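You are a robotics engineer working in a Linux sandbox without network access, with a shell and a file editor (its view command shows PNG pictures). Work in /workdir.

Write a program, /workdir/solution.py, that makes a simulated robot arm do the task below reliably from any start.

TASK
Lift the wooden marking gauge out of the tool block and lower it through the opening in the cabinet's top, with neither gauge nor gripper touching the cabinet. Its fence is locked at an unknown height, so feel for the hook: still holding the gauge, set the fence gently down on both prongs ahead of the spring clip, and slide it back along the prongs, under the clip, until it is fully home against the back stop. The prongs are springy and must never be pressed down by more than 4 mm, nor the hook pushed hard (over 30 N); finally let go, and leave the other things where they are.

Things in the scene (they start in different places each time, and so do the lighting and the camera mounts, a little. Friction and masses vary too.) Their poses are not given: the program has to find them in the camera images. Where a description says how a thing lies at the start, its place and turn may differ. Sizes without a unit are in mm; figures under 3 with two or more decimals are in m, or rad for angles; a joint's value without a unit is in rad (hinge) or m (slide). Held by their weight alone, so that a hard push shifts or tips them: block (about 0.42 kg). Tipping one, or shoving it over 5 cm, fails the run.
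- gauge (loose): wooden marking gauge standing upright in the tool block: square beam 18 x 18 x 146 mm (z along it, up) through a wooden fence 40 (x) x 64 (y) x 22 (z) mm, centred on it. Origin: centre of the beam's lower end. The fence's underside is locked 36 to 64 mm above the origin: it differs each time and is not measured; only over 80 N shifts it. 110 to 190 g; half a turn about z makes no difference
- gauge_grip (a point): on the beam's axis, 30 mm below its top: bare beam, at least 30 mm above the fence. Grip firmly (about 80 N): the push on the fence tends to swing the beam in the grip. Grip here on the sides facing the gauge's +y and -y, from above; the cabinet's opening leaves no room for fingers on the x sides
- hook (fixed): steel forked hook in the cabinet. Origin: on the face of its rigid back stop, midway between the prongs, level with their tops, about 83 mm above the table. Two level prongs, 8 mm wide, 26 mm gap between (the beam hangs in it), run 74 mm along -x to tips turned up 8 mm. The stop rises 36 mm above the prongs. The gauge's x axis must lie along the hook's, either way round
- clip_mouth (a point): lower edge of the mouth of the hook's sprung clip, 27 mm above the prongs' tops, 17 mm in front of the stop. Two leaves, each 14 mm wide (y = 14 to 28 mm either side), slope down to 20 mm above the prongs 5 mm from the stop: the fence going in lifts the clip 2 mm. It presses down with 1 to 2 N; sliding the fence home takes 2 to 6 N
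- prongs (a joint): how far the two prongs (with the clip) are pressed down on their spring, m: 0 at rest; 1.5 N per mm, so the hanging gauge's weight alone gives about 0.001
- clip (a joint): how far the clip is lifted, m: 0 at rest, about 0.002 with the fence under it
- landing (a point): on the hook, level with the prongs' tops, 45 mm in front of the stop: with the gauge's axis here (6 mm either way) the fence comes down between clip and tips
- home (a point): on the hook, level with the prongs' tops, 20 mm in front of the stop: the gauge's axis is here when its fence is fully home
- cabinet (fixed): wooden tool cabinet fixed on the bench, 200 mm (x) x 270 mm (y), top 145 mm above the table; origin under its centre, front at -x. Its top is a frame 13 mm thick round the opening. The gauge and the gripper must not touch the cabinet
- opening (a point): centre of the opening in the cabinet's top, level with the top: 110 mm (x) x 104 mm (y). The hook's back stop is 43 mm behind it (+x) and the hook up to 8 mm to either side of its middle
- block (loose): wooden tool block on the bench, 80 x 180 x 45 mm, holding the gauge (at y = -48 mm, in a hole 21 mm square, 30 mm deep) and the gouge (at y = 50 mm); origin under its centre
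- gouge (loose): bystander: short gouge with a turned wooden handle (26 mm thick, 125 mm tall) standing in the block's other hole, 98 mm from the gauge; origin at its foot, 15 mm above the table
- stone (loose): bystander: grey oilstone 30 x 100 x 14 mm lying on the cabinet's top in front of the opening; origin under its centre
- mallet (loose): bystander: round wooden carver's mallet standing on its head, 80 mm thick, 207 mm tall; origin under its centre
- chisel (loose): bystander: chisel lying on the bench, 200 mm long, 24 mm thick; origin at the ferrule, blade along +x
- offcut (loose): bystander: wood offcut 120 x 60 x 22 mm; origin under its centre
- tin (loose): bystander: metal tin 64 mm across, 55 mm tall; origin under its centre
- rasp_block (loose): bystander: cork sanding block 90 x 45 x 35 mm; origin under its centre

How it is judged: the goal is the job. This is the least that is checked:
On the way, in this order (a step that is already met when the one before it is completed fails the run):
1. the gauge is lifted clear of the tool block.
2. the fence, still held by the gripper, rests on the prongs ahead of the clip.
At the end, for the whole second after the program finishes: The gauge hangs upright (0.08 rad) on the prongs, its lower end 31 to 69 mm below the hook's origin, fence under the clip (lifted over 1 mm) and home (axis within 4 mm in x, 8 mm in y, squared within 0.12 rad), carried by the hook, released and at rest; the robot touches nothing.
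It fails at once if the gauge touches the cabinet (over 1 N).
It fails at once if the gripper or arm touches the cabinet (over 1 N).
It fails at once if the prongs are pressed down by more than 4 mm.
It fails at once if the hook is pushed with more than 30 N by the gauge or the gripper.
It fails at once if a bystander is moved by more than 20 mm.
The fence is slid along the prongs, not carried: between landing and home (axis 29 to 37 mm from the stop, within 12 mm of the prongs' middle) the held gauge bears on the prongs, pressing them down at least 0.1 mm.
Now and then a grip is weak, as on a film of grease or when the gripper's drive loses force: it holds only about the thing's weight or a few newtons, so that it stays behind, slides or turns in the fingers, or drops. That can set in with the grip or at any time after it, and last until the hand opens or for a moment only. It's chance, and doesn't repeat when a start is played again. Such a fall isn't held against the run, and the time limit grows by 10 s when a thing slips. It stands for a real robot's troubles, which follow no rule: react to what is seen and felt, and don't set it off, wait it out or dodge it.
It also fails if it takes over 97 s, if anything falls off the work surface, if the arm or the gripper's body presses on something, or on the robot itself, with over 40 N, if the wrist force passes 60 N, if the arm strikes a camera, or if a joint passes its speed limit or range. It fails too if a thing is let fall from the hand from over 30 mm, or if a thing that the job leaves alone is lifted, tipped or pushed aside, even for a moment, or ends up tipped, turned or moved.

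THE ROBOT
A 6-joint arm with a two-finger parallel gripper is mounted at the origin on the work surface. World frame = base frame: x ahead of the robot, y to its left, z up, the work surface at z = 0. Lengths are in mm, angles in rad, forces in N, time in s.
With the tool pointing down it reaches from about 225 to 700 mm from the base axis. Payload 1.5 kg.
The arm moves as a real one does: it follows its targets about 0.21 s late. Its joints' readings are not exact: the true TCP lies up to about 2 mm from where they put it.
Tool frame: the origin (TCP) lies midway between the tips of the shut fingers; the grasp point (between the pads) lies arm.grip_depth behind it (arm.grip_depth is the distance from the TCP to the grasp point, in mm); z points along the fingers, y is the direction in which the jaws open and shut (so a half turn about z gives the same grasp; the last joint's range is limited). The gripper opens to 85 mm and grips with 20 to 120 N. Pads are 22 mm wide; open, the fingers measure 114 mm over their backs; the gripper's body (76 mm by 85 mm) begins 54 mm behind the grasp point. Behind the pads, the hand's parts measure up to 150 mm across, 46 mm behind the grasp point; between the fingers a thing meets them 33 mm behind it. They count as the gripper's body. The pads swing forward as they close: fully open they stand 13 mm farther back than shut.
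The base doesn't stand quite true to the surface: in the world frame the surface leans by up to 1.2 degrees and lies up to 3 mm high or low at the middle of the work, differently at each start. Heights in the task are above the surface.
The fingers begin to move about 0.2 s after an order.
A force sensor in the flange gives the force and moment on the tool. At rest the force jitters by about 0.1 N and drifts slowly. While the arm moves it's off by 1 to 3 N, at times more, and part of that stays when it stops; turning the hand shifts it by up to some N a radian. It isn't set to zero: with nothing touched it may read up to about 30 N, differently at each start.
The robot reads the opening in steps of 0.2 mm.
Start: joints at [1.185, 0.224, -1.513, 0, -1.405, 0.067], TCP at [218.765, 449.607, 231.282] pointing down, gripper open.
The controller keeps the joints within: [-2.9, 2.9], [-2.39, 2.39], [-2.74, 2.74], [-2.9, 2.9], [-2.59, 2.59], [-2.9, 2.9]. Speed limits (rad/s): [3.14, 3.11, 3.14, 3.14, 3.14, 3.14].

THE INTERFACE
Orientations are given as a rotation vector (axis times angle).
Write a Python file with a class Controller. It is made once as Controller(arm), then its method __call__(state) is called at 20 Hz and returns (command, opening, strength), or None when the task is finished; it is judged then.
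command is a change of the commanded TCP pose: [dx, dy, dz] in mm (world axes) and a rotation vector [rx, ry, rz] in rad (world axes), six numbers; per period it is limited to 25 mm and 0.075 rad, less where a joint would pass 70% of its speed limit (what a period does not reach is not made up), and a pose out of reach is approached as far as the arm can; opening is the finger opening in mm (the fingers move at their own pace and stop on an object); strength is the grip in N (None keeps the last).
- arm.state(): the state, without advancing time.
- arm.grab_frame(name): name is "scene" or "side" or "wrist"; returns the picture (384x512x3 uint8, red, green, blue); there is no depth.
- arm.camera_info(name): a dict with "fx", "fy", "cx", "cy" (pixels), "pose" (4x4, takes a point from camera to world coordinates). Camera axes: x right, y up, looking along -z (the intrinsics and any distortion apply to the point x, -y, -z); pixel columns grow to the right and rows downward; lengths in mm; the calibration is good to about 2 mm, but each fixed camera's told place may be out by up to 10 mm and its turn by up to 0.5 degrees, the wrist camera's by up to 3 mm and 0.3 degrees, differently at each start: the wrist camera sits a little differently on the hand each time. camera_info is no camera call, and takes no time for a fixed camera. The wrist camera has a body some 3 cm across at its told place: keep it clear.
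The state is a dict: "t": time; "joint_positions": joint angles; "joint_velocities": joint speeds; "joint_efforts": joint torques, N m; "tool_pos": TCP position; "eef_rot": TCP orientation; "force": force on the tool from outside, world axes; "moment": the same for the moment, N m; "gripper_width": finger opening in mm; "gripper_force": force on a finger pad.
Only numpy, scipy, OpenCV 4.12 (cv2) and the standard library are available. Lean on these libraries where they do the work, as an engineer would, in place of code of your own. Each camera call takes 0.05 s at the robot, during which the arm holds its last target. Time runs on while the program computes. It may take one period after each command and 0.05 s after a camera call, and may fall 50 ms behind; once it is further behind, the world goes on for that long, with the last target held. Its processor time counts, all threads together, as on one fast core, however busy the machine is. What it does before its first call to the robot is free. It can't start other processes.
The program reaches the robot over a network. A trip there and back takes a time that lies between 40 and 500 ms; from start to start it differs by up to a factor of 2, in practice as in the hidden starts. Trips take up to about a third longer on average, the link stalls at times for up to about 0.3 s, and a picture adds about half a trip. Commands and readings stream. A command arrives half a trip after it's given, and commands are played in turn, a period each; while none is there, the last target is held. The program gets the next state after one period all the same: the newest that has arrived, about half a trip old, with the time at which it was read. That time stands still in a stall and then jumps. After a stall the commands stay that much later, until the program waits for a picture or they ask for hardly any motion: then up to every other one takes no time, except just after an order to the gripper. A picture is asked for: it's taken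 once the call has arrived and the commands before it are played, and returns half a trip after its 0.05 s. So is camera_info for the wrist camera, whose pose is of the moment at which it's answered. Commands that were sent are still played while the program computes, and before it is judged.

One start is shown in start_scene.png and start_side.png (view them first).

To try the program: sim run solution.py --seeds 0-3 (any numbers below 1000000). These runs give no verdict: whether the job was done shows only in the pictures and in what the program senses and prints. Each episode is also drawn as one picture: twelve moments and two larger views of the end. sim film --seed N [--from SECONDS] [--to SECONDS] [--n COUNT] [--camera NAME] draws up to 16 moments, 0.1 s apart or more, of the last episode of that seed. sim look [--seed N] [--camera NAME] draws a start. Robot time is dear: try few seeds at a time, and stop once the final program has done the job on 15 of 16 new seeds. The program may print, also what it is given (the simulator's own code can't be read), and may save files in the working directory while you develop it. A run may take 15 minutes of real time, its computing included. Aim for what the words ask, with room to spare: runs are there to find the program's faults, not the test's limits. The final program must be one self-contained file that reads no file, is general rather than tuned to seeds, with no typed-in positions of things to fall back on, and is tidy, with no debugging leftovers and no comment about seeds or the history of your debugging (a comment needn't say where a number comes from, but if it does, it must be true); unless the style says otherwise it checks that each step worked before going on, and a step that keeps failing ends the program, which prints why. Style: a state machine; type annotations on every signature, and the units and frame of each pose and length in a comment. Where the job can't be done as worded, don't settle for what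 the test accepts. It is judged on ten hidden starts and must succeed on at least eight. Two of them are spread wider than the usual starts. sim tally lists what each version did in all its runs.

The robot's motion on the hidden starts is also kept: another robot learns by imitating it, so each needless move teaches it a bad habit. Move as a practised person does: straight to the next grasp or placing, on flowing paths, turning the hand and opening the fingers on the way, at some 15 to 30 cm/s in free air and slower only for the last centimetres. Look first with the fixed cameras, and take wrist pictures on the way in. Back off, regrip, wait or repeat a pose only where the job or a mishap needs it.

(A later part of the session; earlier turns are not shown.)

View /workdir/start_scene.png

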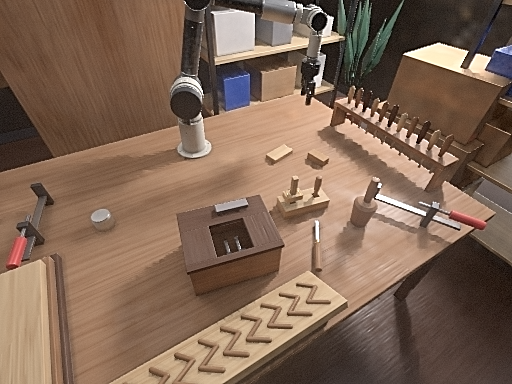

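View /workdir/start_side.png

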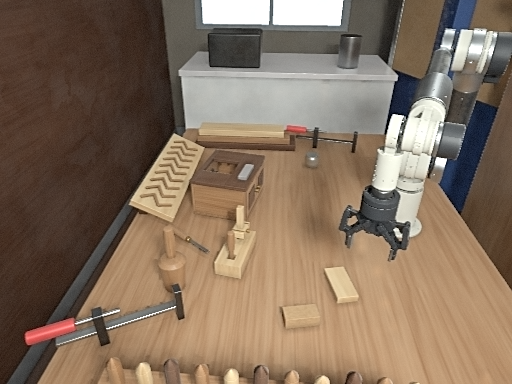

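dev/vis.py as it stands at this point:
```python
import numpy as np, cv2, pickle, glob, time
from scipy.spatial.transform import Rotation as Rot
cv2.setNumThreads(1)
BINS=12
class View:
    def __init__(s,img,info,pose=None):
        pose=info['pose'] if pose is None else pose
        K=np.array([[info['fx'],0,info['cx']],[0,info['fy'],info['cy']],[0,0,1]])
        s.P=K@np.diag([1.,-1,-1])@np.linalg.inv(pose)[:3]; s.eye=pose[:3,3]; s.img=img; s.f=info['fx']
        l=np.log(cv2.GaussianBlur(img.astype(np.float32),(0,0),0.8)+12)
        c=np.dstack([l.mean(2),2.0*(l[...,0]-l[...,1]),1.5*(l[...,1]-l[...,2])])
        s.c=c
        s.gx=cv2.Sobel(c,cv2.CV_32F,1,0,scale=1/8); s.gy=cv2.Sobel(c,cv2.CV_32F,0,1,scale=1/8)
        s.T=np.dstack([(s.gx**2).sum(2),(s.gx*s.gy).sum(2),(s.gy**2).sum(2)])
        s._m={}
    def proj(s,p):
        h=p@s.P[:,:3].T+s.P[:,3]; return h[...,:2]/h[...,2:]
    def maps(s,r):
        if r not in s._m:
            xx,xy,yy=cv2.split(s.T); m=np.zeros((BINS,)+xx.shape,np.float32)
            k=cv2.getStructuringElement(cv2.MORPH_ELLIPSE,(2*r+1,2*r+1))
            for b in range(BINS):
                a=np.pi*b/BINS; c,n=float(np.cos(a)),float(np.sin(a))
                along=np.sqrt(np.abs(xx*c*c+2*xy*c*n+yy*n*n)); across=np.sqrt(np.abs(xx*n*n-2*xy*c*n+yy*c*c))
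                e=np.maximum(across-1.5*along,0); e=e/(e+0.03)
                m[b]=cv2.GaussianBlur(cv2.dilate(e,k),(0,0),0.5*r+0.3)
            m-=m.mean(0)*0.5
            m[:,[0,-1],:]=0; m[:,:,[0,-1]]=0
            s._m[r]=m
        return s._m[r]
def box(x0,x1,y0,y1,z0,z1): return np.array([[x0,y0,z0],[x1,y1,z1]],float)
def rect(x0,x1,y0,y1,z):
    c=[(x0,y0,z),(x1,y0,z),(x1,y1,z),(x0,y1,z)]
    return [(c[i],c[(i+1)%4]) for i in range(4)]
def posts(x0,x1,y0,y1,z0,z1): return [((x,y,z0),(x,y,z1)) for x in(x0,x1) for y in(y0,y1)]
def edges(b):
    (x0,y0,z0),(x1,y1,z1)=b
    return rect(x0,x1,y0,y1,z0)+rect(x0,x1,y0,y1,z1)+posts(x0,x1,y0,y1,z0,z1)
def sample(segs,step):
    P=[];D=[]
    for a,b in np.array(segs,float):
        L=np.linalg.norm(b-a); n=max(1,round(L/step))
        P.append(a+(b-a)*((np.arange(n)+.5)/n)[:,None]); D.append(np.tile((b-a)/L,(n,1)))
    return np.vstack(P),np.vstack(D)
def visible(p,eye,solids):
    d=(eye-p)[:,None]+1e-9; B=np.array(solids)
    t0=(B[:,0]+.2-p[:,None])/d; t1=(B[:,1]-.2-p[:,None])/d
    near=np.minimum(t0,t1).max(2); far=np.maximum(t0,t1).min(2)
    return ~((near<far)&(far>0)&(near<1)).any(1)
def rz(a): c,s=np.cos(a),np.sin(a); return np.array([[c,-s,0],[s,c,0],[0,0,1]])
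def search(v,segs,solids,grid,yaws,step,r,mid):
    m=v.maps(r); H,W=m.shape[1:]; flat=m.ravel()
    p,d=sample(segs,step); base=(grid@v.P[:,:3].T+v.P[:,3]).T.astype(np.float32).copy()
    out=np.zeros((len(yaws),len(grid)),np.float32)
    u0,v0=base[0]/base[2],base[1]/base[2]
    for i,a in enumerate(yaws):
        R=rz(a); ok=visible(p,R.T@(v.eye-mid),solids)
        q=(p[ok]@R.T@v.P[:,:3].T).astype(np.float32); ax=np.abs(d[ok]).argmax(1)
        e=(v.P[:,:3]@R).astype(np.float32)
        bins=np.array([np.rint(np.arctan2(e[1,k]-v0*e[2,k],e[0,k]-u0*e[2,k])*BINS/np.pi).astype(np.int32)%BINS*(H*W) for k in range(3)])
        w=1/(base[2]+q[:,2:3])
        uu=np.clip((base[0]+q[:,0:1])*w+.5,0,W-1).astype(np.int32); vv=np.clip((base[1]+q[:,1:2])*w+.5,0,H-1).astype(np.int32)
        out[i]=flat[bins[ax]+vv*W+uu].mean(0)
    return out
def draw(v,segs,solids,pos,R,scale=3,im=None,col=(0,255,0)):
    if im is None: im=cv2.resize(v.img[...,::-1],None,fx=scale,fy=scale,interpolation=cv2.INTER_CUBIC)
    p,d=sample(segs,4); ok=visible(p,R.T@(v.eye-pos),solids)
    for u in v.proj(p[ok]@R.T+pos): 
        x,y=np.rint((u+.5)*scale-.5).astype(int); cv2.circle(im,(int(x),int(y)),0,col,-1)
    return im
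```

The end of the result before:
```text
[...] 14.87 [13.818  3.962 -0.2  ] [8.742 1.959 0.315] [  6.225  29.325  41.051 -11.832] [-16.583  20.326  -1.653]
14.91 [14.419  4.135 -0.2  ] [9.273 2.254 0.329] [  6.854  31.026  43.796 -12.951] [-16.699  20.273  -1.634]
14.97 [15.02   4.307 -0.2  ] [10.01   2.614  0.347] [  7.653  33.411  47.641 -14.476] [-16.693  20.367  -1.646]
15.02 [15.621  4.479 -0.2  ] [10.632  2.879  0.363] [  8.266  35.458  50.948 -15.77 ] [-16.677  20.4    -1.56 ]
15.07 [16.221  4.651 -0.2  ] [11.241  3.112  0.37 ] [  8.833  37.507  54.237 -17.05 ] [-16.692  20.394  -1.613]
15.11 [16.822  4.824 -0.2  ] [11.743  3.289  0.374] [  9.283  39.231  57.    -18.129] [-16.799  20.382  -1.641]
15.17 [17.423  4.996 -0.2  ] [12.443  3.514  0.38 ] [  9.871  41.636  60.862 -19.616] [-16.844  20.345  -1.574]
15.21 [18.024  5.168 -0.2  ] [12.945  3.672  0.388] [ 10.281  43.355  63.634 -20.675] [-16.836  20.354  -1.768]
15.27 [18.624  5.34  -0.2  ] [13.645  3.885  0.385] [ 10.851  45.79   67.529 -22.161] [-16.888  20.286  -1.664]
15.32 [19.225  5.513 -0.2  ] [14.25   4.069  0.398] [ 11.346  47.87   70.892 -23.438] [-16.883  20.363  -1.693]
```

```bash
cd /workdir/dev; cat > t4.py <<'E'
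from vis import *
D=[pickle.load(open(f,'rb')) for f in sorted(glob.glob('../d1/*'))]
z=lambda im,x,y:cv2.resize(im[y:y+125,x:x+125,::-1],None,fx=4,fy=4,interpolation=cv2.INTER_CUBIC)
a=np.hstack([z(d['pics'][4][1],x,y) for d,(x,y) in zip(D,[(170,155),(165,135),(150,140),(145,140)])])
b=np.hstack([z(d['pics'][6][1],x,y) for d,(x,y) in zip(D,[(165,145),(155,130),(175,140),(160,145)])])
cv2.imwrite('../pics/z.png',np.vstack([a,b]))
E
python3 t4.py
```

View /workdir/pics/z.png

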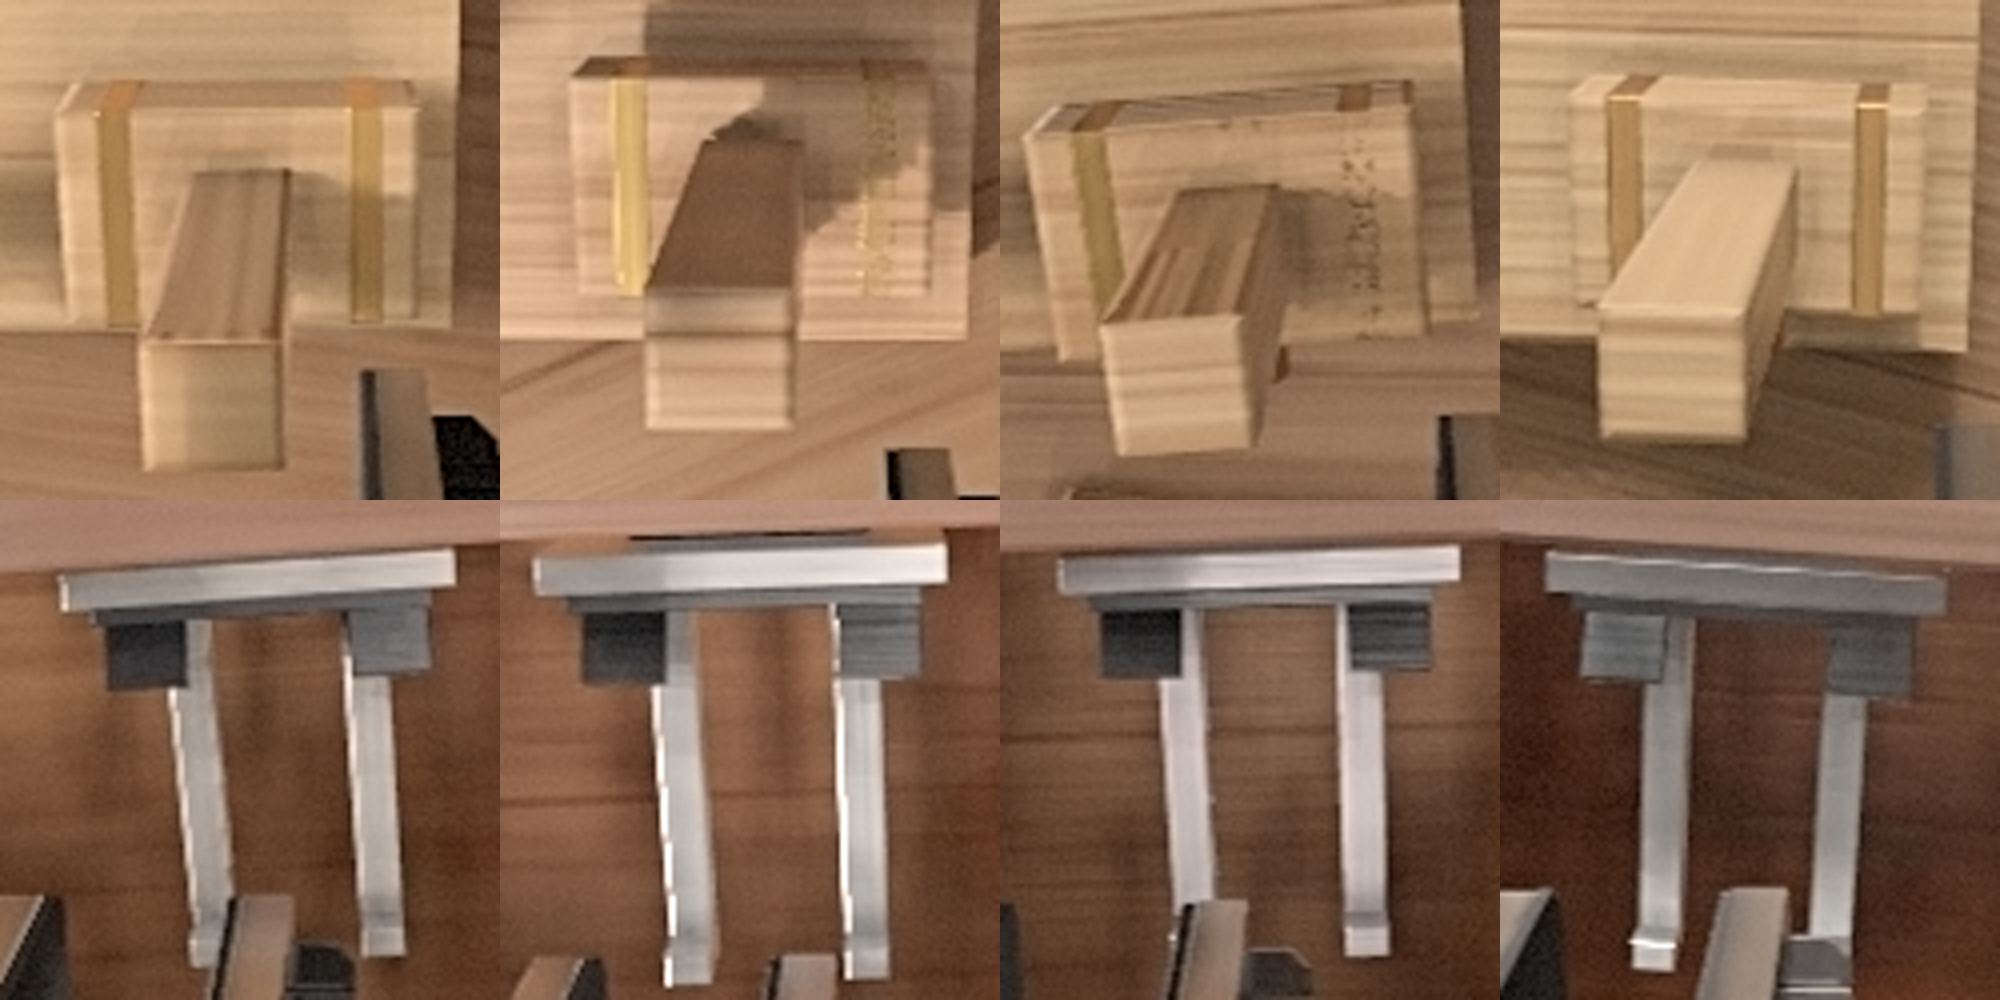

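```bash
cd /workdir/dev; cat >> vis.py <<'E'
from scipy.ndimage import map_coordinates
def fit(v,model,x0,sig,reaches,step=6,mask=None):
    """x = pos3, tilt2, yaw, shape..."""
    x=np.array(x0,float); x0=x.copy(); sig=np.array(sig,float)
    segs=np.array(model(*x[6:])[0],float); L=np.linalg.norm(segs[:,1]-segs[:,0],axis=1)
    n=np.maximum(1,np.rint(L/step).astype(int)); idx=np.repeat(np.arange(len(n)),n); fr=np.concatenate([(np.arange(k)+.5)/k for k in n])[:,None]
    def rot(x): return Rot.from_rotvec([x[3],x[4],0]).as_matrix()@rz(x[5])
    def pts(x,off=0.):
        s=np.array(model(*x[6:])[0],float)[idx]; f=fr+off/n[idx,None]; return s[:,0]*(1-f)+s[:,1]*f
    pix=lambda x,off=0.:v.proj(pts(x,off)@rot(x).T+x[:3])
    for r in reaches:
        u=pix(x); span=pix(x,.5)-pix(x,-.5); ln=np.linalg.norm(span,axis=1); t=span/ln[:,None]; nr=np.c_[-t[:,1],t[:,0]]
        ok=visible(pts(x),rot(x).T@(v.eye-x[:3]),model(*x[6:])[1])&(ln>1.5)&(u>4).all(1)&(u<[507,379]).all(1)
        if mask is not None: ok[ok]&=~mask[u[ok,1].astype(int),u[ok,0].astype(int)]
        s=np.arange(-np.ceil(r*2)-1,np.ceil(r*2)+1.1,.5)
        g=(u[ok,None,None]+nr[ok,None,None]*s[None,:,None,None]+span[ok,None,None]*np.linspace(-.4,.4,5)[None,None,:,None]).astype(np.float32).reshape(ok.sum(),-1,2)
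        G=cv2.remap(v.gx,g,None,cv2.INTER_LINEAR)*nr[ok,0,None,None]+cv2.remap(v.gy,g,None,cv2.INTER_LINEAR)*nr[ok,1,None,None]
        e=np.linalg.norm(G.reshape(ok.sum(),len(s),5,3).mean(2),axis=2)
        pk=(e[:,1:-1]>=e[:,:-2])&(e[:,1:-1]>e[:,2:]); k=(pk*np.sqrt(e[:,1:-1])*np.exp(-.5*(s[1:-1]/r)**2)).argmax(1)+1; i=np.arange(len(k))
        a,b,c=e[i,k-1],e[i,k],e[i,k+1]; off=s[k]+.5*np.clip(.5*(a-c)/(a-2*b+c-1e-9),-.5,.5); w0=pk[i,k-1]*b/(b+.03)
        J=np.array([((pix(x+np.eye(len(x))[j]*sig[j]*1e-3)-u)*nr).sum(1)[ok]*1e3 for j in range(len(x))]).T
        dx=np.zeros(len(x))
        for _ in range(5):
            res=off-J@dx; w=w0/(1+(res/(.5*r))**2)**2/.5**2
            H=J.T@(J*w[:,None])+np.eye(len(x)); dx=np.linalg.solve(H,J.T@(w*off)-(x-x0)/sig)
        x=x+dx*sig
    res=off-J@dx
    return x,np.mean((np.abs(res)<.8)&(b>.012)),np.sqrt(np.diag(np.linalg.inv(H)))*sig
def rotx(x): return Rot.from_rotvec([x[3],x[4],0]).as_matrix()@rz(x[5])
def local(v,M,c,yaw,R,st,ya,step,r):
    g=np.arange(-R,R+.1,st); G=np.array([[c[0]+a,c[1]+b,c[2]] for a in g for b in g]); Y=yaw+ya
    S=search(v,*M,G,Y,step,r,c); i,j=np.unravel_index(S.argmax(),S.shape); return G[j],Y[i],S.max()
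def pose_of(st,E):
    T=np.eye(4); T[:3,:3]=Rot.from_rotvec(st['eef_rot']).as_matrix(); T[:3,3]=st['tool_pos']; return T@E
E
cat > t5.py <<'E'
from vis import *
np.set_printoptions(precision=2,suppress=True,linewidth=200)
D=[pickle.load(open(f,'rb')) for f in sorted(glob.glob('../d1/*'))]
def cab(xf,xb,w,ow): return rect(xf,xb,-w,w,0)+rect(-55,55,-ow,ow,0),[]
def hook(hx,hy,hz,w,t,pw):
    S=rect(0,t,-w,w,36)+[((-64,y,0),(-20,y,0)) for y in(-21,-13,13,21)]+[((-17,s*14,28),(-17,s*28,28)) for s in(1,-1)]+[((-17,s*y,28),(-6,s*y,22)) for s in(1,-1) for y in(14,28)]+[((pw,s*13,8),(pw,s*21,8)) for s in(1,-1)]
    return np.array(S)+[hx,hy,hz],[]
def both(hy,hz,w,t,pw,xf,xb,cw): return np.vstack([cab(xf,xb,cw,52)[0],hook(43,hy,hz,w,t,pw)[0]]),[]
def blk(h,gx,gy,ga,b0,b1):
    f=box(-20,20,-32,32,15+h,37+h); b=box(-9,9,-9,9,37+h,161)
    G=np.array(edges(f)+edges(b)+[((-20,y,37+h),(20,y,37+h)) for y in(-b0,-b1,b0,b1)])@rz(ga).T+[gx,gy-48,0]
    B=box(-40,40,-90,90,0,45)
    return np.vstack([edges(B),G]),[B,f+[gx,gy-48,0],b+[gx,gy-48,0],box(-10,10,40,60,45,140)]
T=[];T2=[]
for d in D:
    (c,ca),(b,ba)=d['co']
    for k in(3,4):
        v=View(*d['pics'][k][1:3])
        p,a,s=local(v,(edges(box(-40,40,-90,90,0,45))+edges(box(-9,9,-57,-39,100,161)),[box(-40,40,-90,90,0,45),box(-9,9,-57,-39,45,161)]),b*1.,ba,24,2,np.radians(np.arange(-9,9.1,1.5)),12,2)
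        R=[fit(v,blk,[*p,0,0,a,h,0,0,0,19,25],[10,10,8,.015,.015,.05,8,.7,.7,.03,1,1],[4,3,2,1.5,1,1]) for h in(40,50,60)]
        for x,q,sd in R: print('blk',k,x,round(q,2))
        x=max(R,key=lambda r:r[1])[0]
    T.append(draw(v,*blk(*x[6:]),x[:3],rotx(x))[360:860,420:920])
    for k in(5,):
        v=View(*d['pics'][k][1:3])
        p,a,s=local(v,cab(-130,80,135,52),c+rz(ca)@[25,0,145],ca,24,2,np.radians(np.arange(-9,9.1,1.5)),12,2)
        x,q,sd=fit(v,cab,[*p,0,0,a,-130,80,135,52],[10,10,8,.015,.015,.05,5,5,5,.01],[5,4,3,2,1.5,1,1]); print('cab',x,q,sd)
        R=[fit(v,both,[*x[:6],hy,-62,34,6,-76,*x[6:9]],[10,10,8,.015,.015,.05,4,4,2,2,3,5,5,5],[3,2,1.5,1,1]) for hy in(-6,-2,2,6)]
        x,q,sd=max(R,key=lambda r:r[1]); print('both',x,q,sd)
    T2.append(draw(v,*both(*x[6:]),x[:3],rotx(x))[230:730,450:950])
cv2.imwrite('../pics/z.png',np.vstack([np.hstack(T),np.hstack(T2)]))
E
python3 t5.py
```

View /workdir/pics/z.png

```text
blk 3 [496.44 127.54  -1.06   0.01  -0.     0.12  53.31   0.2   -0.33   0.01  19.03  24.42] 0.78
blk 3 [496.45 127.57  -1.14   0.01  -0.     0.12  53.71   0.26  -0.28   0.01  19.    24.39] 0.79
blk 3 [496.48 127.57  -1.13   0.01  -0.     0.12  54.12   0.35  -0.29   0.01  18.91  24.34] 0.79
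blk 4 [491.77 132.74  -1.17   0.02  -0.01   0.14  35.42   1.19   0.81  -0.    20.31  26.39] 0.75
blk 4 [491.89 132.54  -0.86   0.01  -0.01   0.14  50.76   0.31  -0.17   0.01  19.09  24.77] 0.78
blk 4 [491.9  132.54  -0.89   0.01  -0.01   0.14  50.93   0.39  -0.19   0.01  19.08  24.75] 0.78
Traceback (most recent call last):
  File "/workdir/dev/t5.py", line 26, in <module>
    p,a,s=local(v,cab(-130,80,135,52),c+rz(ca)@[25,0,145],ca,24,2,np.radians(np.arange(-9,9.1,1.5)),12,2)
          ~~~~~^^^^^^^^^^^^^^^^^^^^^^^^^^^^^^^^^^^^^^^^^^^^^^^^^^^^^^^^^^^^^^^^^^^^^^^^^^^^^^^^^^^^^^^^^^
  File "/workdir/dev/vis.py", line 102, in local
    S=search(v,*M,G,Y,step,r,c); i,j=np.unravel_index(S.argmax(),S.shape); return G[j],Y[i],S.max()
  File "/workdir/dev/vis.py", line 57, in search
    R=rz(a); ok=visible(p,R.T@(v.eye-mid),solids)
                ~~~~~~~^^^^^^^^^^^^^^^^^^^^^^^^^^
  File "/workdir/dev/vis.py", line 47, in visible
    t0=(B[:,0]+.2-p[:,None])/d; t1=(B[:,1]-.2-p[:,None])/d
        ~^^^^^
IndexError: too many indices for array: array is 1-dimensional, but 2 were indexed
```

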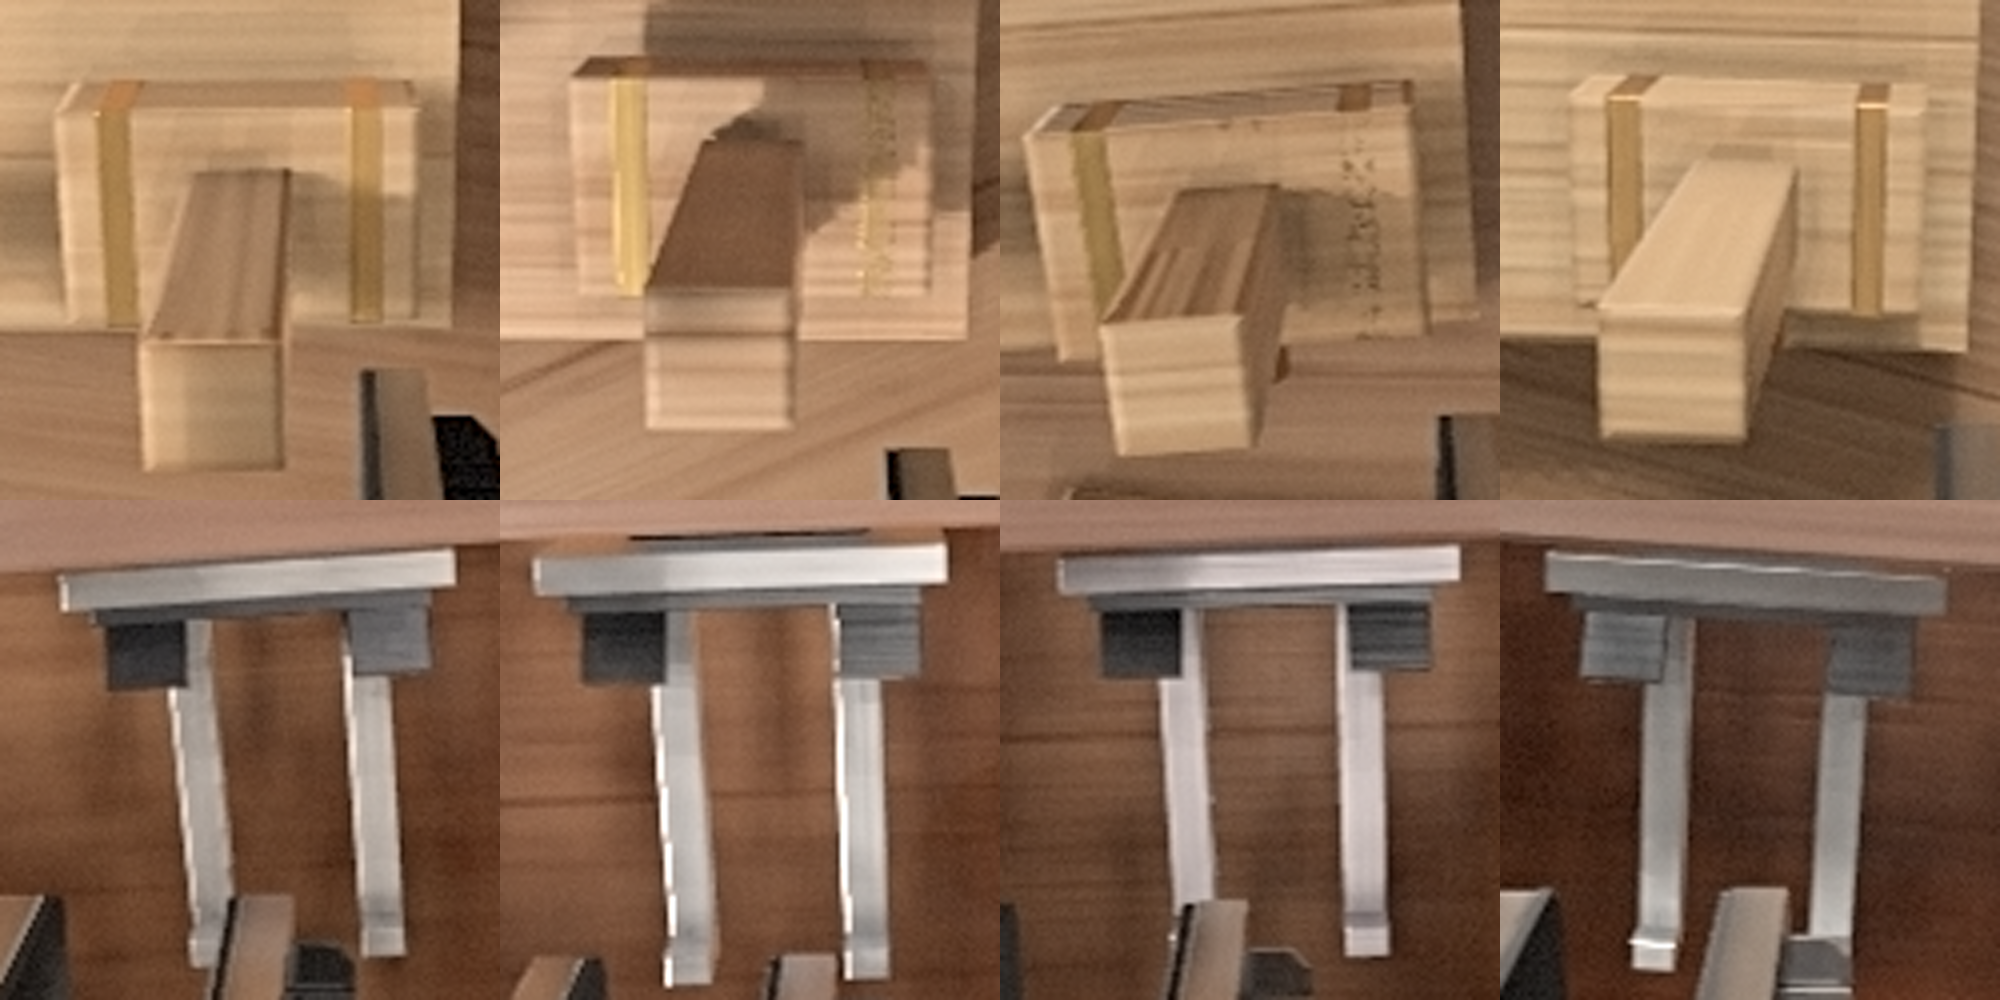

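```bash
cd /workdir/dev; sed -i 's/B=np.array(solids)/B=np.array(solids).reshape(-1,2,3)/' vis.py; python3 t5.py | grep -v "blk 3"
```

View /workdir/pics/z.png

```text
blk 4 [491.77 132.74  -1.17   0.02  -0.01   0.14  35.42   1.19   0.81  -0.    20.31  26.39] 0.75
blk 4 [491.89 132.54  -0.86   0.01  -0.01   0.14  50.76   0.31  -0.17   0.01  19.09  24.77] 0.78
blk 4 [491.9  132.54  -0.89   0.01  -0.01   0.14  50.93   0.39  -0.19   0.01  19.08  24.75] 0.78
cab [ 434.31 -175.9   136.32    0.01    0.01   -0.21 -133.78   80.12  136.27   52.  ] 0.6782608695652174 [0.12 0.11 0.4  0.   0.   0.   0.33 0.22 0.2  0.01]
both [ 434.51 -176.05  136.86    0.01    0.01   -0.21    1.98  -65.85   32.71    7.24  -80.33 -133.8    79.86  136.03] 0.6912751677852349 [0.11 0.12 0.4  0.   0.   0.   0.15 1.67 0.49 0.21 0.6  0.32 0.21 0.21]
blk 4 [609.92 125.58   3.34   0.02   0.    -0.43  39.77  -0.09   0.01   0.    18.58  25.22] 0.82
blk 4 [609.92 125.55   3.37   0.02   0.    -0.43  40.03  -0.04  -0.06   0.    18.58  25.22] 0.81
blk 4 [609.95 125.46   3.48   0.01   0.    -0.43  61.81  -0.2   -0.23  -0.    19.16  24.29] 0.66
cab [ 472.13 -147.81  140.01   -0.01   -0.     -0.25 -132.33   81.45  137.72   52.  ] 0.6478260869565218 [0.1  0.09 0.43 0.   0.   0.   0.4  0.22 0.22 0.01]
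both [ 472.13 -147.77  139.96   -0.01   -0.     -0.25   -2.07  -60.51   33.93    6.65  -76.64 -132.44   81.61  137.75] 0.6833333333333333 [0.09 0.09 0.43 0.   0.   0.   0.17 1.66 0.75 0.17 1.04 0.38 0.21 0.22]
blk 4 [371.57 315.89  -3.01   0.01  -0.01   0.07  35.87  -1.2   -0.38   0.01  18.92  25.48] 0.6
blk 4 [371.58 315.68  -4.51   0.    -0.01   0.07  58.48  -1.19  -0.34   0.01  20.48  24.14] 0.74
blk 4 [371.96 315.86  -2.7    0.01  -0.02   0.07  64.39   0.27  -0.31   0.01  18.87  24.42] 0.76
cab [ 524.46 -309.97  142.33    0.     -0.02    0.03 -136.9    77.7   133.6    52.  ] 0.8304347826086956 [0.15 0.11 0.42 0.   0.   0.   0.41 0.17 0.2  0.01]
both [ 524.56 -309.92  142.43    0.     -0.02    0.03   -0.8   -64.98   32.42    3.78  -76.72 -137.67   77.59  133.57] 0.7986577181208053 [0.14 0.1  0.39 0.   0.   0.   0.14 1.46 0.51 0.21 0.59 0.39 0.16 0.19]
blk 4 [570.03 150.11  -2.35   0.     0.02   0.25  45.9    0.15  -0.07  -0.01  18.72  24.83] 0.84
blk 4 [570.04 150.1   -2.34   0.     0.02   0.25  46.13   0.21  -0.11  -0.01  18.69  24.81] 0.83
blk 4 [570.06 150.05  -2.23   0.     0.02   0.25  60.86   0.15  -0.27  -0.01  19.34  24.89] 0.72
cab [ 633.5  -211.87  135.14   -0.01    0.01    0.22 -133.79   77.6   137.85   52.  ] 0.8391304347826087 [0.14 0.09 0.37 0.   0.   0.   0.31 0.16 0.18 0.01]
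both [ 633.46 -211.84  135.11   -0.01    0.01    0.22   -1.21  -56.24   34.02    3.83  -76.55 -133.75   77.61  137.86] 0.802013422818792 [0.12 0.09 0.36 0.   0.   0.   0.18 1.49 1.99 0.19 0.58 0.32 0.15 0.18]
```

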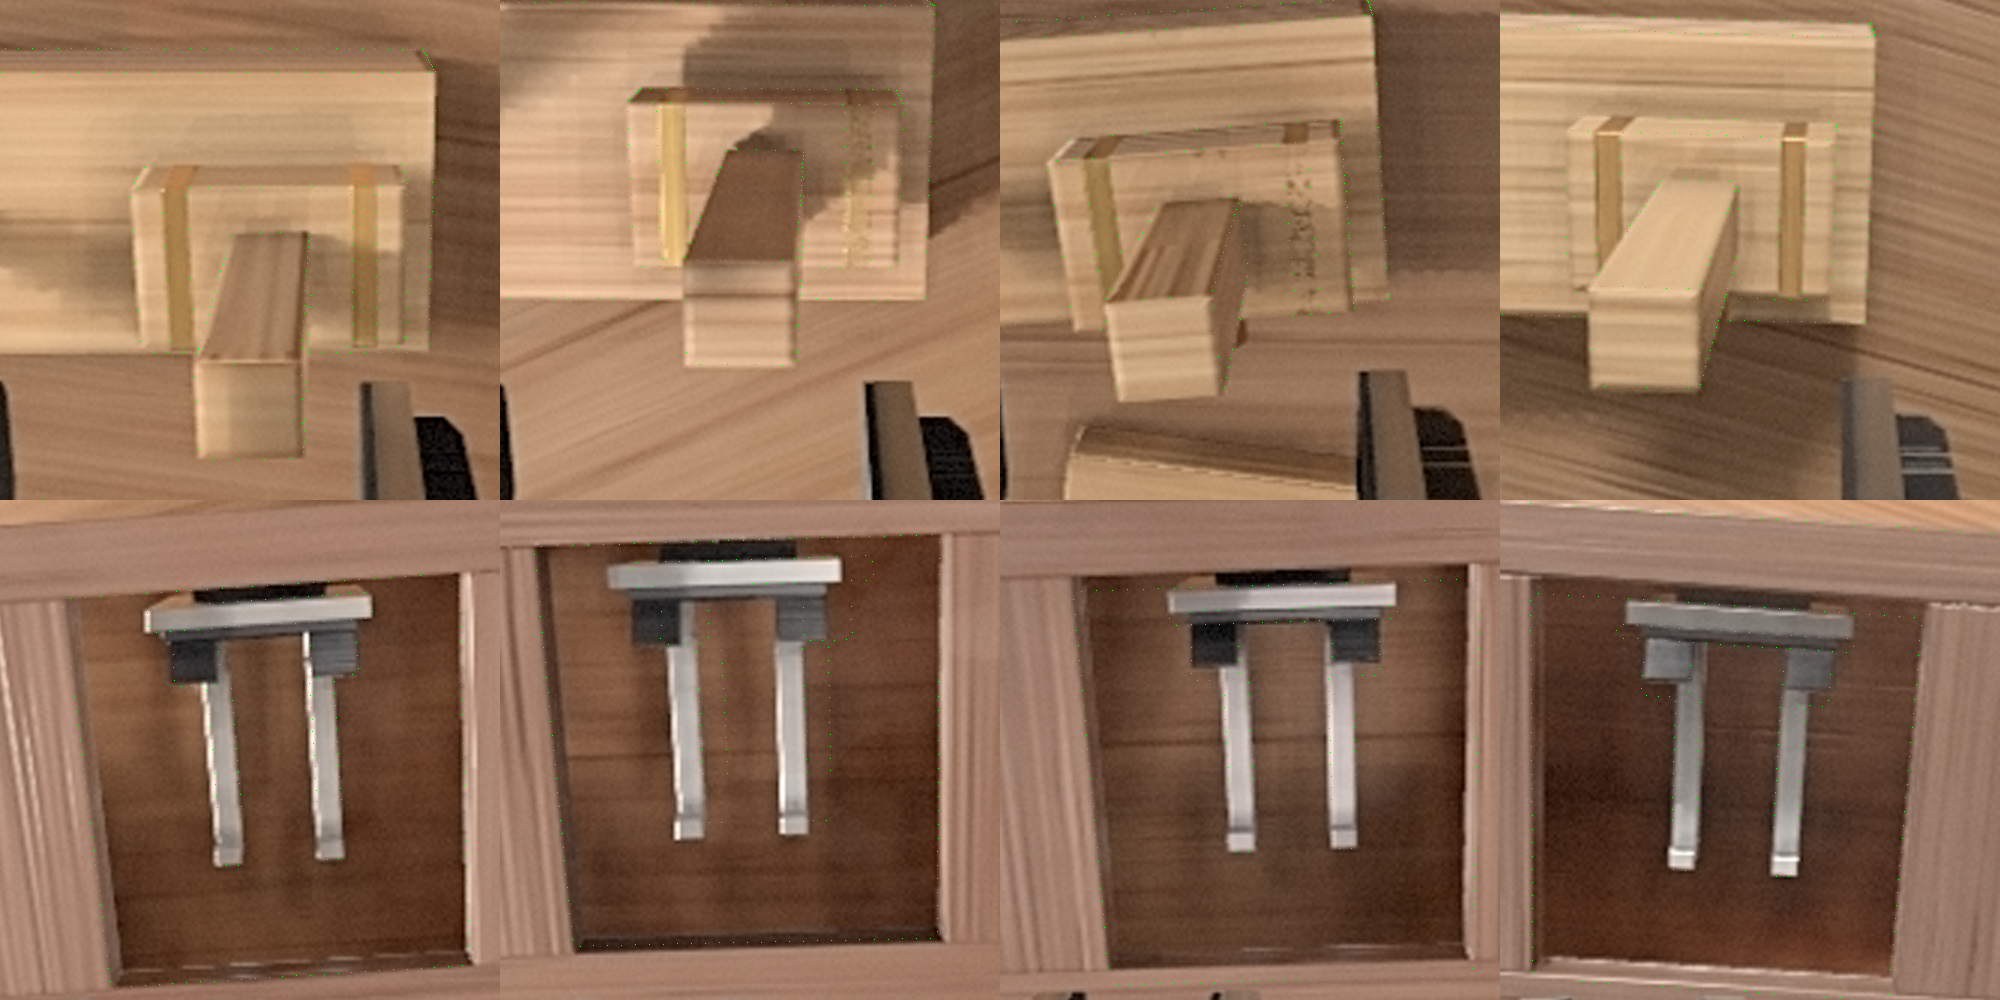

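```bash
cd /workdir/dev; sed -i 's/cv2.circle(im,(int(x),int(y)),0,col,-1)/cv2.circle(im,(int(x),int(y)),1,col,-1)/' vis.py; cat > t6.py <<'E'
from vis import *
np.set_printoptions(precision=2,suppress=True,linewidth=200)
D=[pickle.load(open(f,'rb')) for f in sorted(glob.glob('../d1/*'))]
SOL=[box(-130,-55,-135,135,-13,0),box(55,78,-135,135,-13,0),box(-130,78,52,135,-13,0),box(-130,78,-135,-52,-13,0)]
def cab(xf,xb,w): return rect(xf,xb,-w,w,0)+rect(-55,55,-52,52,0)+rect(-55,55,-52,52,-13),SOL
def hook(w,t,pw,cx):
    S=rect(0,t,-w,w,36)+[((-64,y,0),(-20,y,0)) for y in(-21,-13,13,21)]+[((cx,s*14,28),(cx,s*28,28)) for s in(1,-1)]+[((-17,s*y,28),(-6,s*y,22)) for s in(1,-1) for y in(14,28)]+[((pw,s*13,8),(pw,s*21,8)) for s in(1,-1)]
    return np.array(S),[]
T=[];T2=[]
for d in D:
    (c,ca),(b,ba)=d['co']
    v=View(*d['pics'][5][1:3])
    p,a,s=local(v,cab(-130,78,135),c+rz(ca)@[25,0,145],ca,24,2,np.radians(np.arange(-9,9.1,1.5)),12,2)
    R=[fit(v,cab,[*p+[0,0,dz],0,0,a,-130,78,135],[10,10,8,.015,.015,.05,5,5,3],[4,3,2,1.5,1,1]) for dz in(-6,0,6)]
    for x,q,sd in R: print('cab',x,q)
    x,q,sd=max(R,key=lambda r:r[1]); Rc=rotx(x)
    for k in(5,6):
        v2=View(*d['pics'][k][1:3])
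        p,a,s=local(v2,hook(34,6,-77,-17),x[:3]+Rc@[43,0,-62],x[5],10,1,np.array([0.]),4,1)
        y,q,sd=fit(v2,hook,[*p,*x[3:6],34,6,-77,-17],[5,5,5,.002,.002,.03,2,2,3,2],[2,1.5,1,1]); print(' hook',Rc.T@(y[:3]-x[:3]),y[5]-x[5],y[6:],q,sd[2])
        if k==5: im=draw(v,*hook(*y[6:]),y[:3],rotx(y))
    T2.append(draw(v,*cab(*x[6:]),x[:3],rotx(x),im=im)[150:1000,120:1280])
cv2.imwrite('../pics/z.png',np.vstack([np.hstack(T2[:2]),np.hstack(T2[2:])]))
E
python3 t6.py
```

View /workdir/pics/z.png

```text
cab [ 434.43 -175.67  135.39    0.      0.01   -0.21 -131.47   80.09  136.77] 0.6007067137809188
cab [ 434.4  -176.94  138.98   -0.     -0.02   -0.21 -135.47   79.66  135.56] 0.6678445229681979
cab [ 434.84 -175.98  149.55    0.02    0.01   -0.23 -125.24   78.99  133.24] 0.5406360424028268
 hook [ 42.63   2.99 -63.27] -0.0001253970818907435 [ 32.89   7.01 -80.85 -16.55] 0.7424242424242424 2.048218135455283
 hook [ 43.54   4.17 -56.76] 0.001800624263288253 [ 32.28   5.72 -79.11 -16.07] 0.6666666666666666 1.3098111112471833
cab [ 471.81 -148.91  143.39    0.     -0.01   -0.25 -129.75   73.51  135.97] 0.7766666666666666
cab [ 471.82 -148.89  143.41    0.     -0.01   -0.25 -134.39   73.51  135.96] 0.7733333333333333
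cab [ 472.26 -147.18  153.61   -0.04    0.     -0.25 -129.57   72.86  131.44] 0.71
 hook [ 43.07   6.31 -62.51] 0.0031937719934098108 [ 32.7    6.61 -75.32 -16.82] 0.7575757575757576 2.018637570996202
 hook [ 42.73   6.57 -62.41] 0.005882866245687041 [ 32.79   6.01 -74.7  -16.82] 0.7272727272727273 1.313603817349185
cab [ 522.07 -309.12  137.49   -0.01   -0.02    0.03 -128.3    80.25  135.92] 0.7667844522968198
cab [ 522.02 -309.12  137.39   -0.01   -0.02    0.03 -134.47   80.3   135.97] 0.7597173144876325
cab [ 522.24 -309.01  137.87   -0.01   -0.02    0.03 -138.95   80.06  135.75] 0.7809187279151943
 hook [ 49.05  -1.07 -62.51] -0.0017415893785594251 [ 32.74   6.86 -74.77 -16.58] 0.7272727272727273 1.9389037034028143
 hook [ 48.94   0.16 -60.01] 0.008762659394744354 [ 32.96   5.62 -77.56 -16.63] 0.696969696969697 1.5178759237023822
cab [ 638.4  -211.97  139.74   -0.      0.02    0.22 -131.85   72.81  135.51] 0.784452296819788
cab [ 633.43 -211.92  135.16   -0.01    0.02    0.22 -130.54   77.7   137.83] 0.7879858657243817
cab [ 634.14 -211.03  148.97   -0.04    0.01    0.22 -128.77   76.61  131.64] 0.6925795053003534
 hook [ 46.85  -1.38 -56.85] -0.004267201592278197 [ 33.18   7.1  -73.58 -16.28] 0.7727272727272727 1.9448700827208019
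 hook [ 45.88  -1.45 -60.27] 0.004886918322727446 [ 33.2    7.14 -74.34 -16.38] 0.7424242424242424 1.4923840961408983
```

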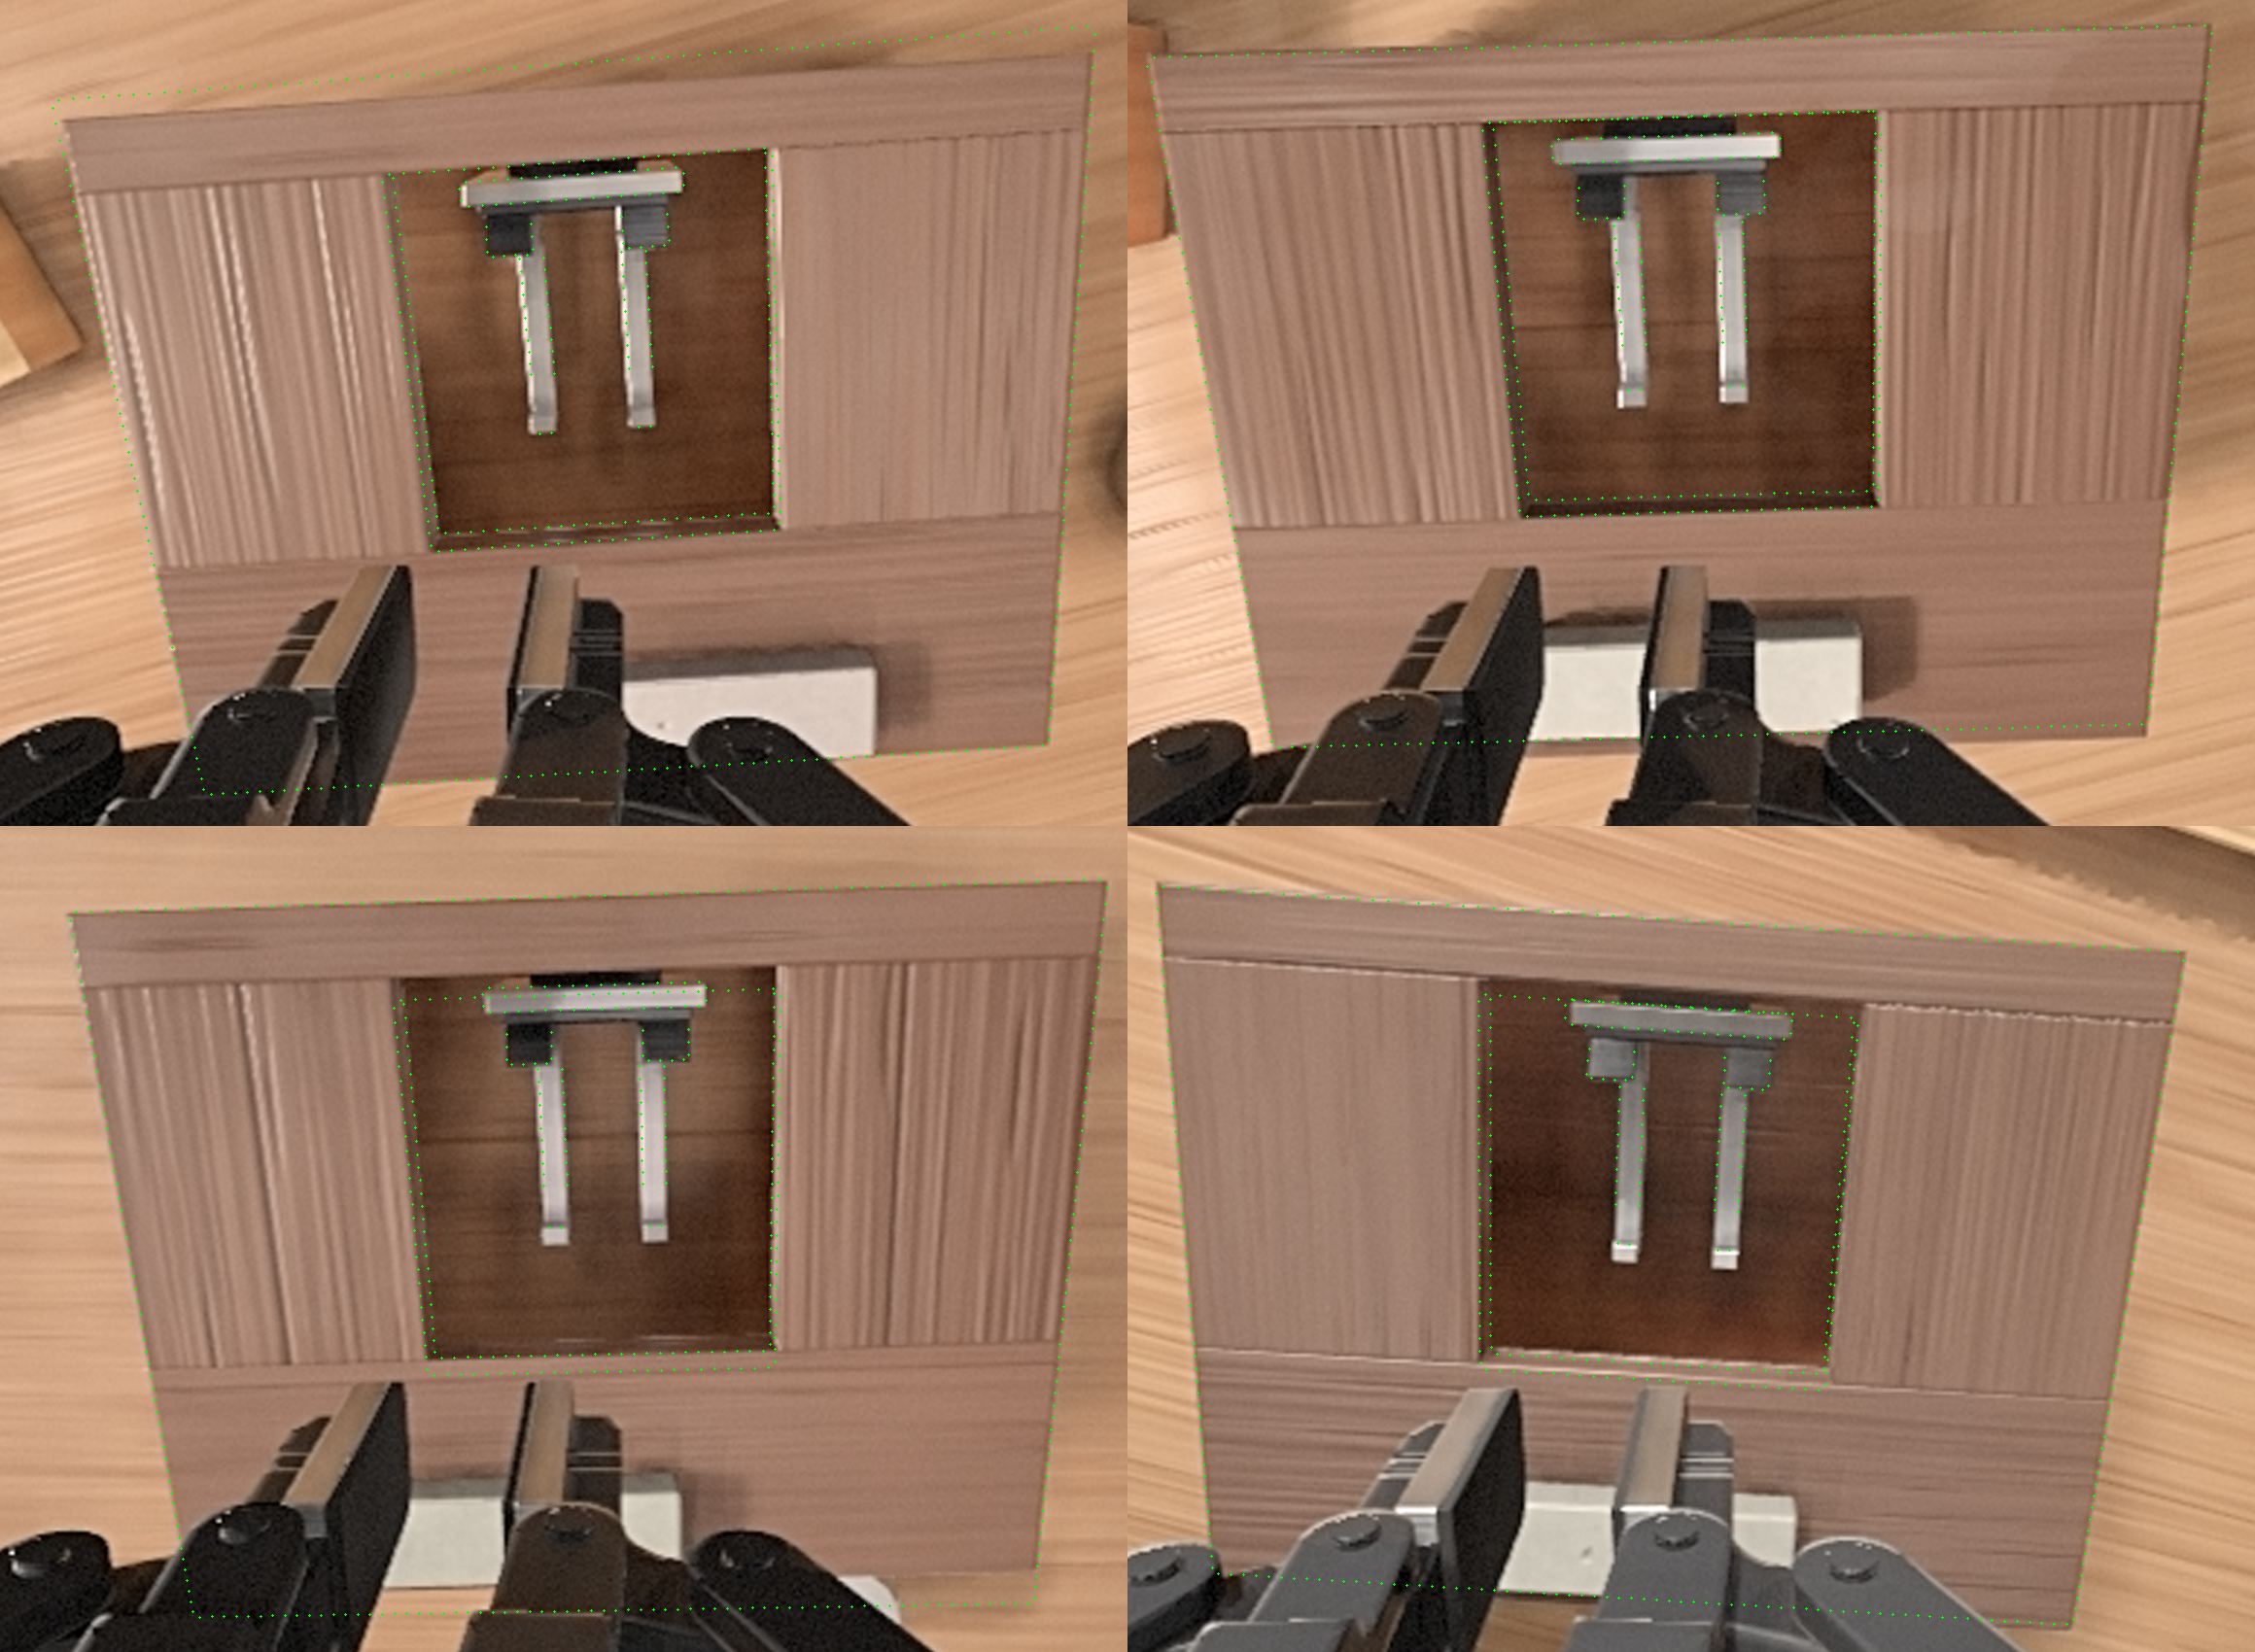

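```bash
cd /workdir/dev; sed -i 's/-130,78,135/-133,73.5,135.5/g; s/34,6,-77,-17/33,6,-80.5,-16.6/g; s/\[10,10,8,.015,.015,.05,5,5,3\]/[10,10,8,.015,.015,.05,3,2,2]/' t6.py; sed -i 's/precision=2/precision=3/' t6.py; python3 t6.py
```

```text
cab [ 434.655 -176.938  139.364    0.013   -0.014   -0.221 -134.647   73.757  134.56 ] 0.7402135231316725
cab [ 434.622 -176.901  139.058    0.001   -0.011   -0.217 -134.567   74.195  135.706] 0.7117437722419929
cab [ 435.238 -175.022  148.804   -0.032    0.006   -0.222 -133.904   73.307  137.377] 0.5160142348754448
 hook [ 42.742   3.141 -62.623] -0.008825899026312672 [ 32.706   6.858 -80.365 -16.612] 0.7424242424242424 2.184735190837835
 hook [ 43.336   3.355 -57.305] 0.005444191731226289 [ 31.56    5.721 -78.883 -16.008] 0.7121212121212122 1.3064123575109619
cab [ 471.811 -148.892  143.365    0.001   -0.007   -0.251 -129.82    73.504  135.993] 0.7684563758389261
cab [ 471.809 -148.903  143.417    0.001   -0.007   -0.251 -134.431   73.498  135.96 ] 0.7818791946308725
cab [ 472.295 -147.106  153.472   -0.037    0.005   -0.252 -130.019   72.836  131.486] 0.6879194630872483
 hook [ 43.066   6.281 -62.198] 0.0029919966715524215 [ 32.707   6.617 -81.367 -16.771] 0.7424242424242424 1.9688559190222532
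 hook [ 42.83    6.565 -61.8  ] 0.006125370285485349 [ 32.716   5.995 -81.296 -16.709] 0.7272727272727273 1.2798666949453616
cab [ 527.961 -308.855  137.973   -0.013   -0.017    0.029 -133.99    74.335  135.747] 0.8362989323843416
cab [ 527.959 -308.851  138.054   -0.013   -0.016    0.029 -138.445   74.336  135.709] 0.8113879003558719
cab [ 528.272 -306.856  152.172   -0.012   -0.014    0.029 -134.771   73.425  131.568] 0.6441281138790036
 hook [ 43.324  -1.061 -62.066] -0.0005497191622898662 [ 32.644   6.872 -80.723 -16.552] 0.7272727272727273 1.9391577330299312
 hook [ 43.233   0.113 -59.906] 0.008372048214541915 [ 32.878   5.615 -80.558 -16.624] 0.7121212121212122 1.5079272117398919
cab [ 638.396 -211.971  139.727   -0.002    0.019    0.216 -131.868   72.813  135.513] 0.7829181494661922
cab [ 638.393 -211.953  139.769   -0.002    0.018    0.216 -134.954   72.814  135.495] 0.7900355871886121
cab [ 638.505 -210.503  146.765   -0.03     0.012    0.217 -134.148   72.262  132.512] 0.7366548042704626
 hook [ 42.18   -0.968 -60.27 ] -0.00422575802163766 [ 32.453   7.087 -80.13  -16.086] 0.7878787878787878 1.8028792543451797
 hook [ 42.408  -0.59  -58.835] -0.0029444790934584353 [ 32.503   6.939 -79.796 -16.095] 0.7272727272727273 1.156140761305628
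```

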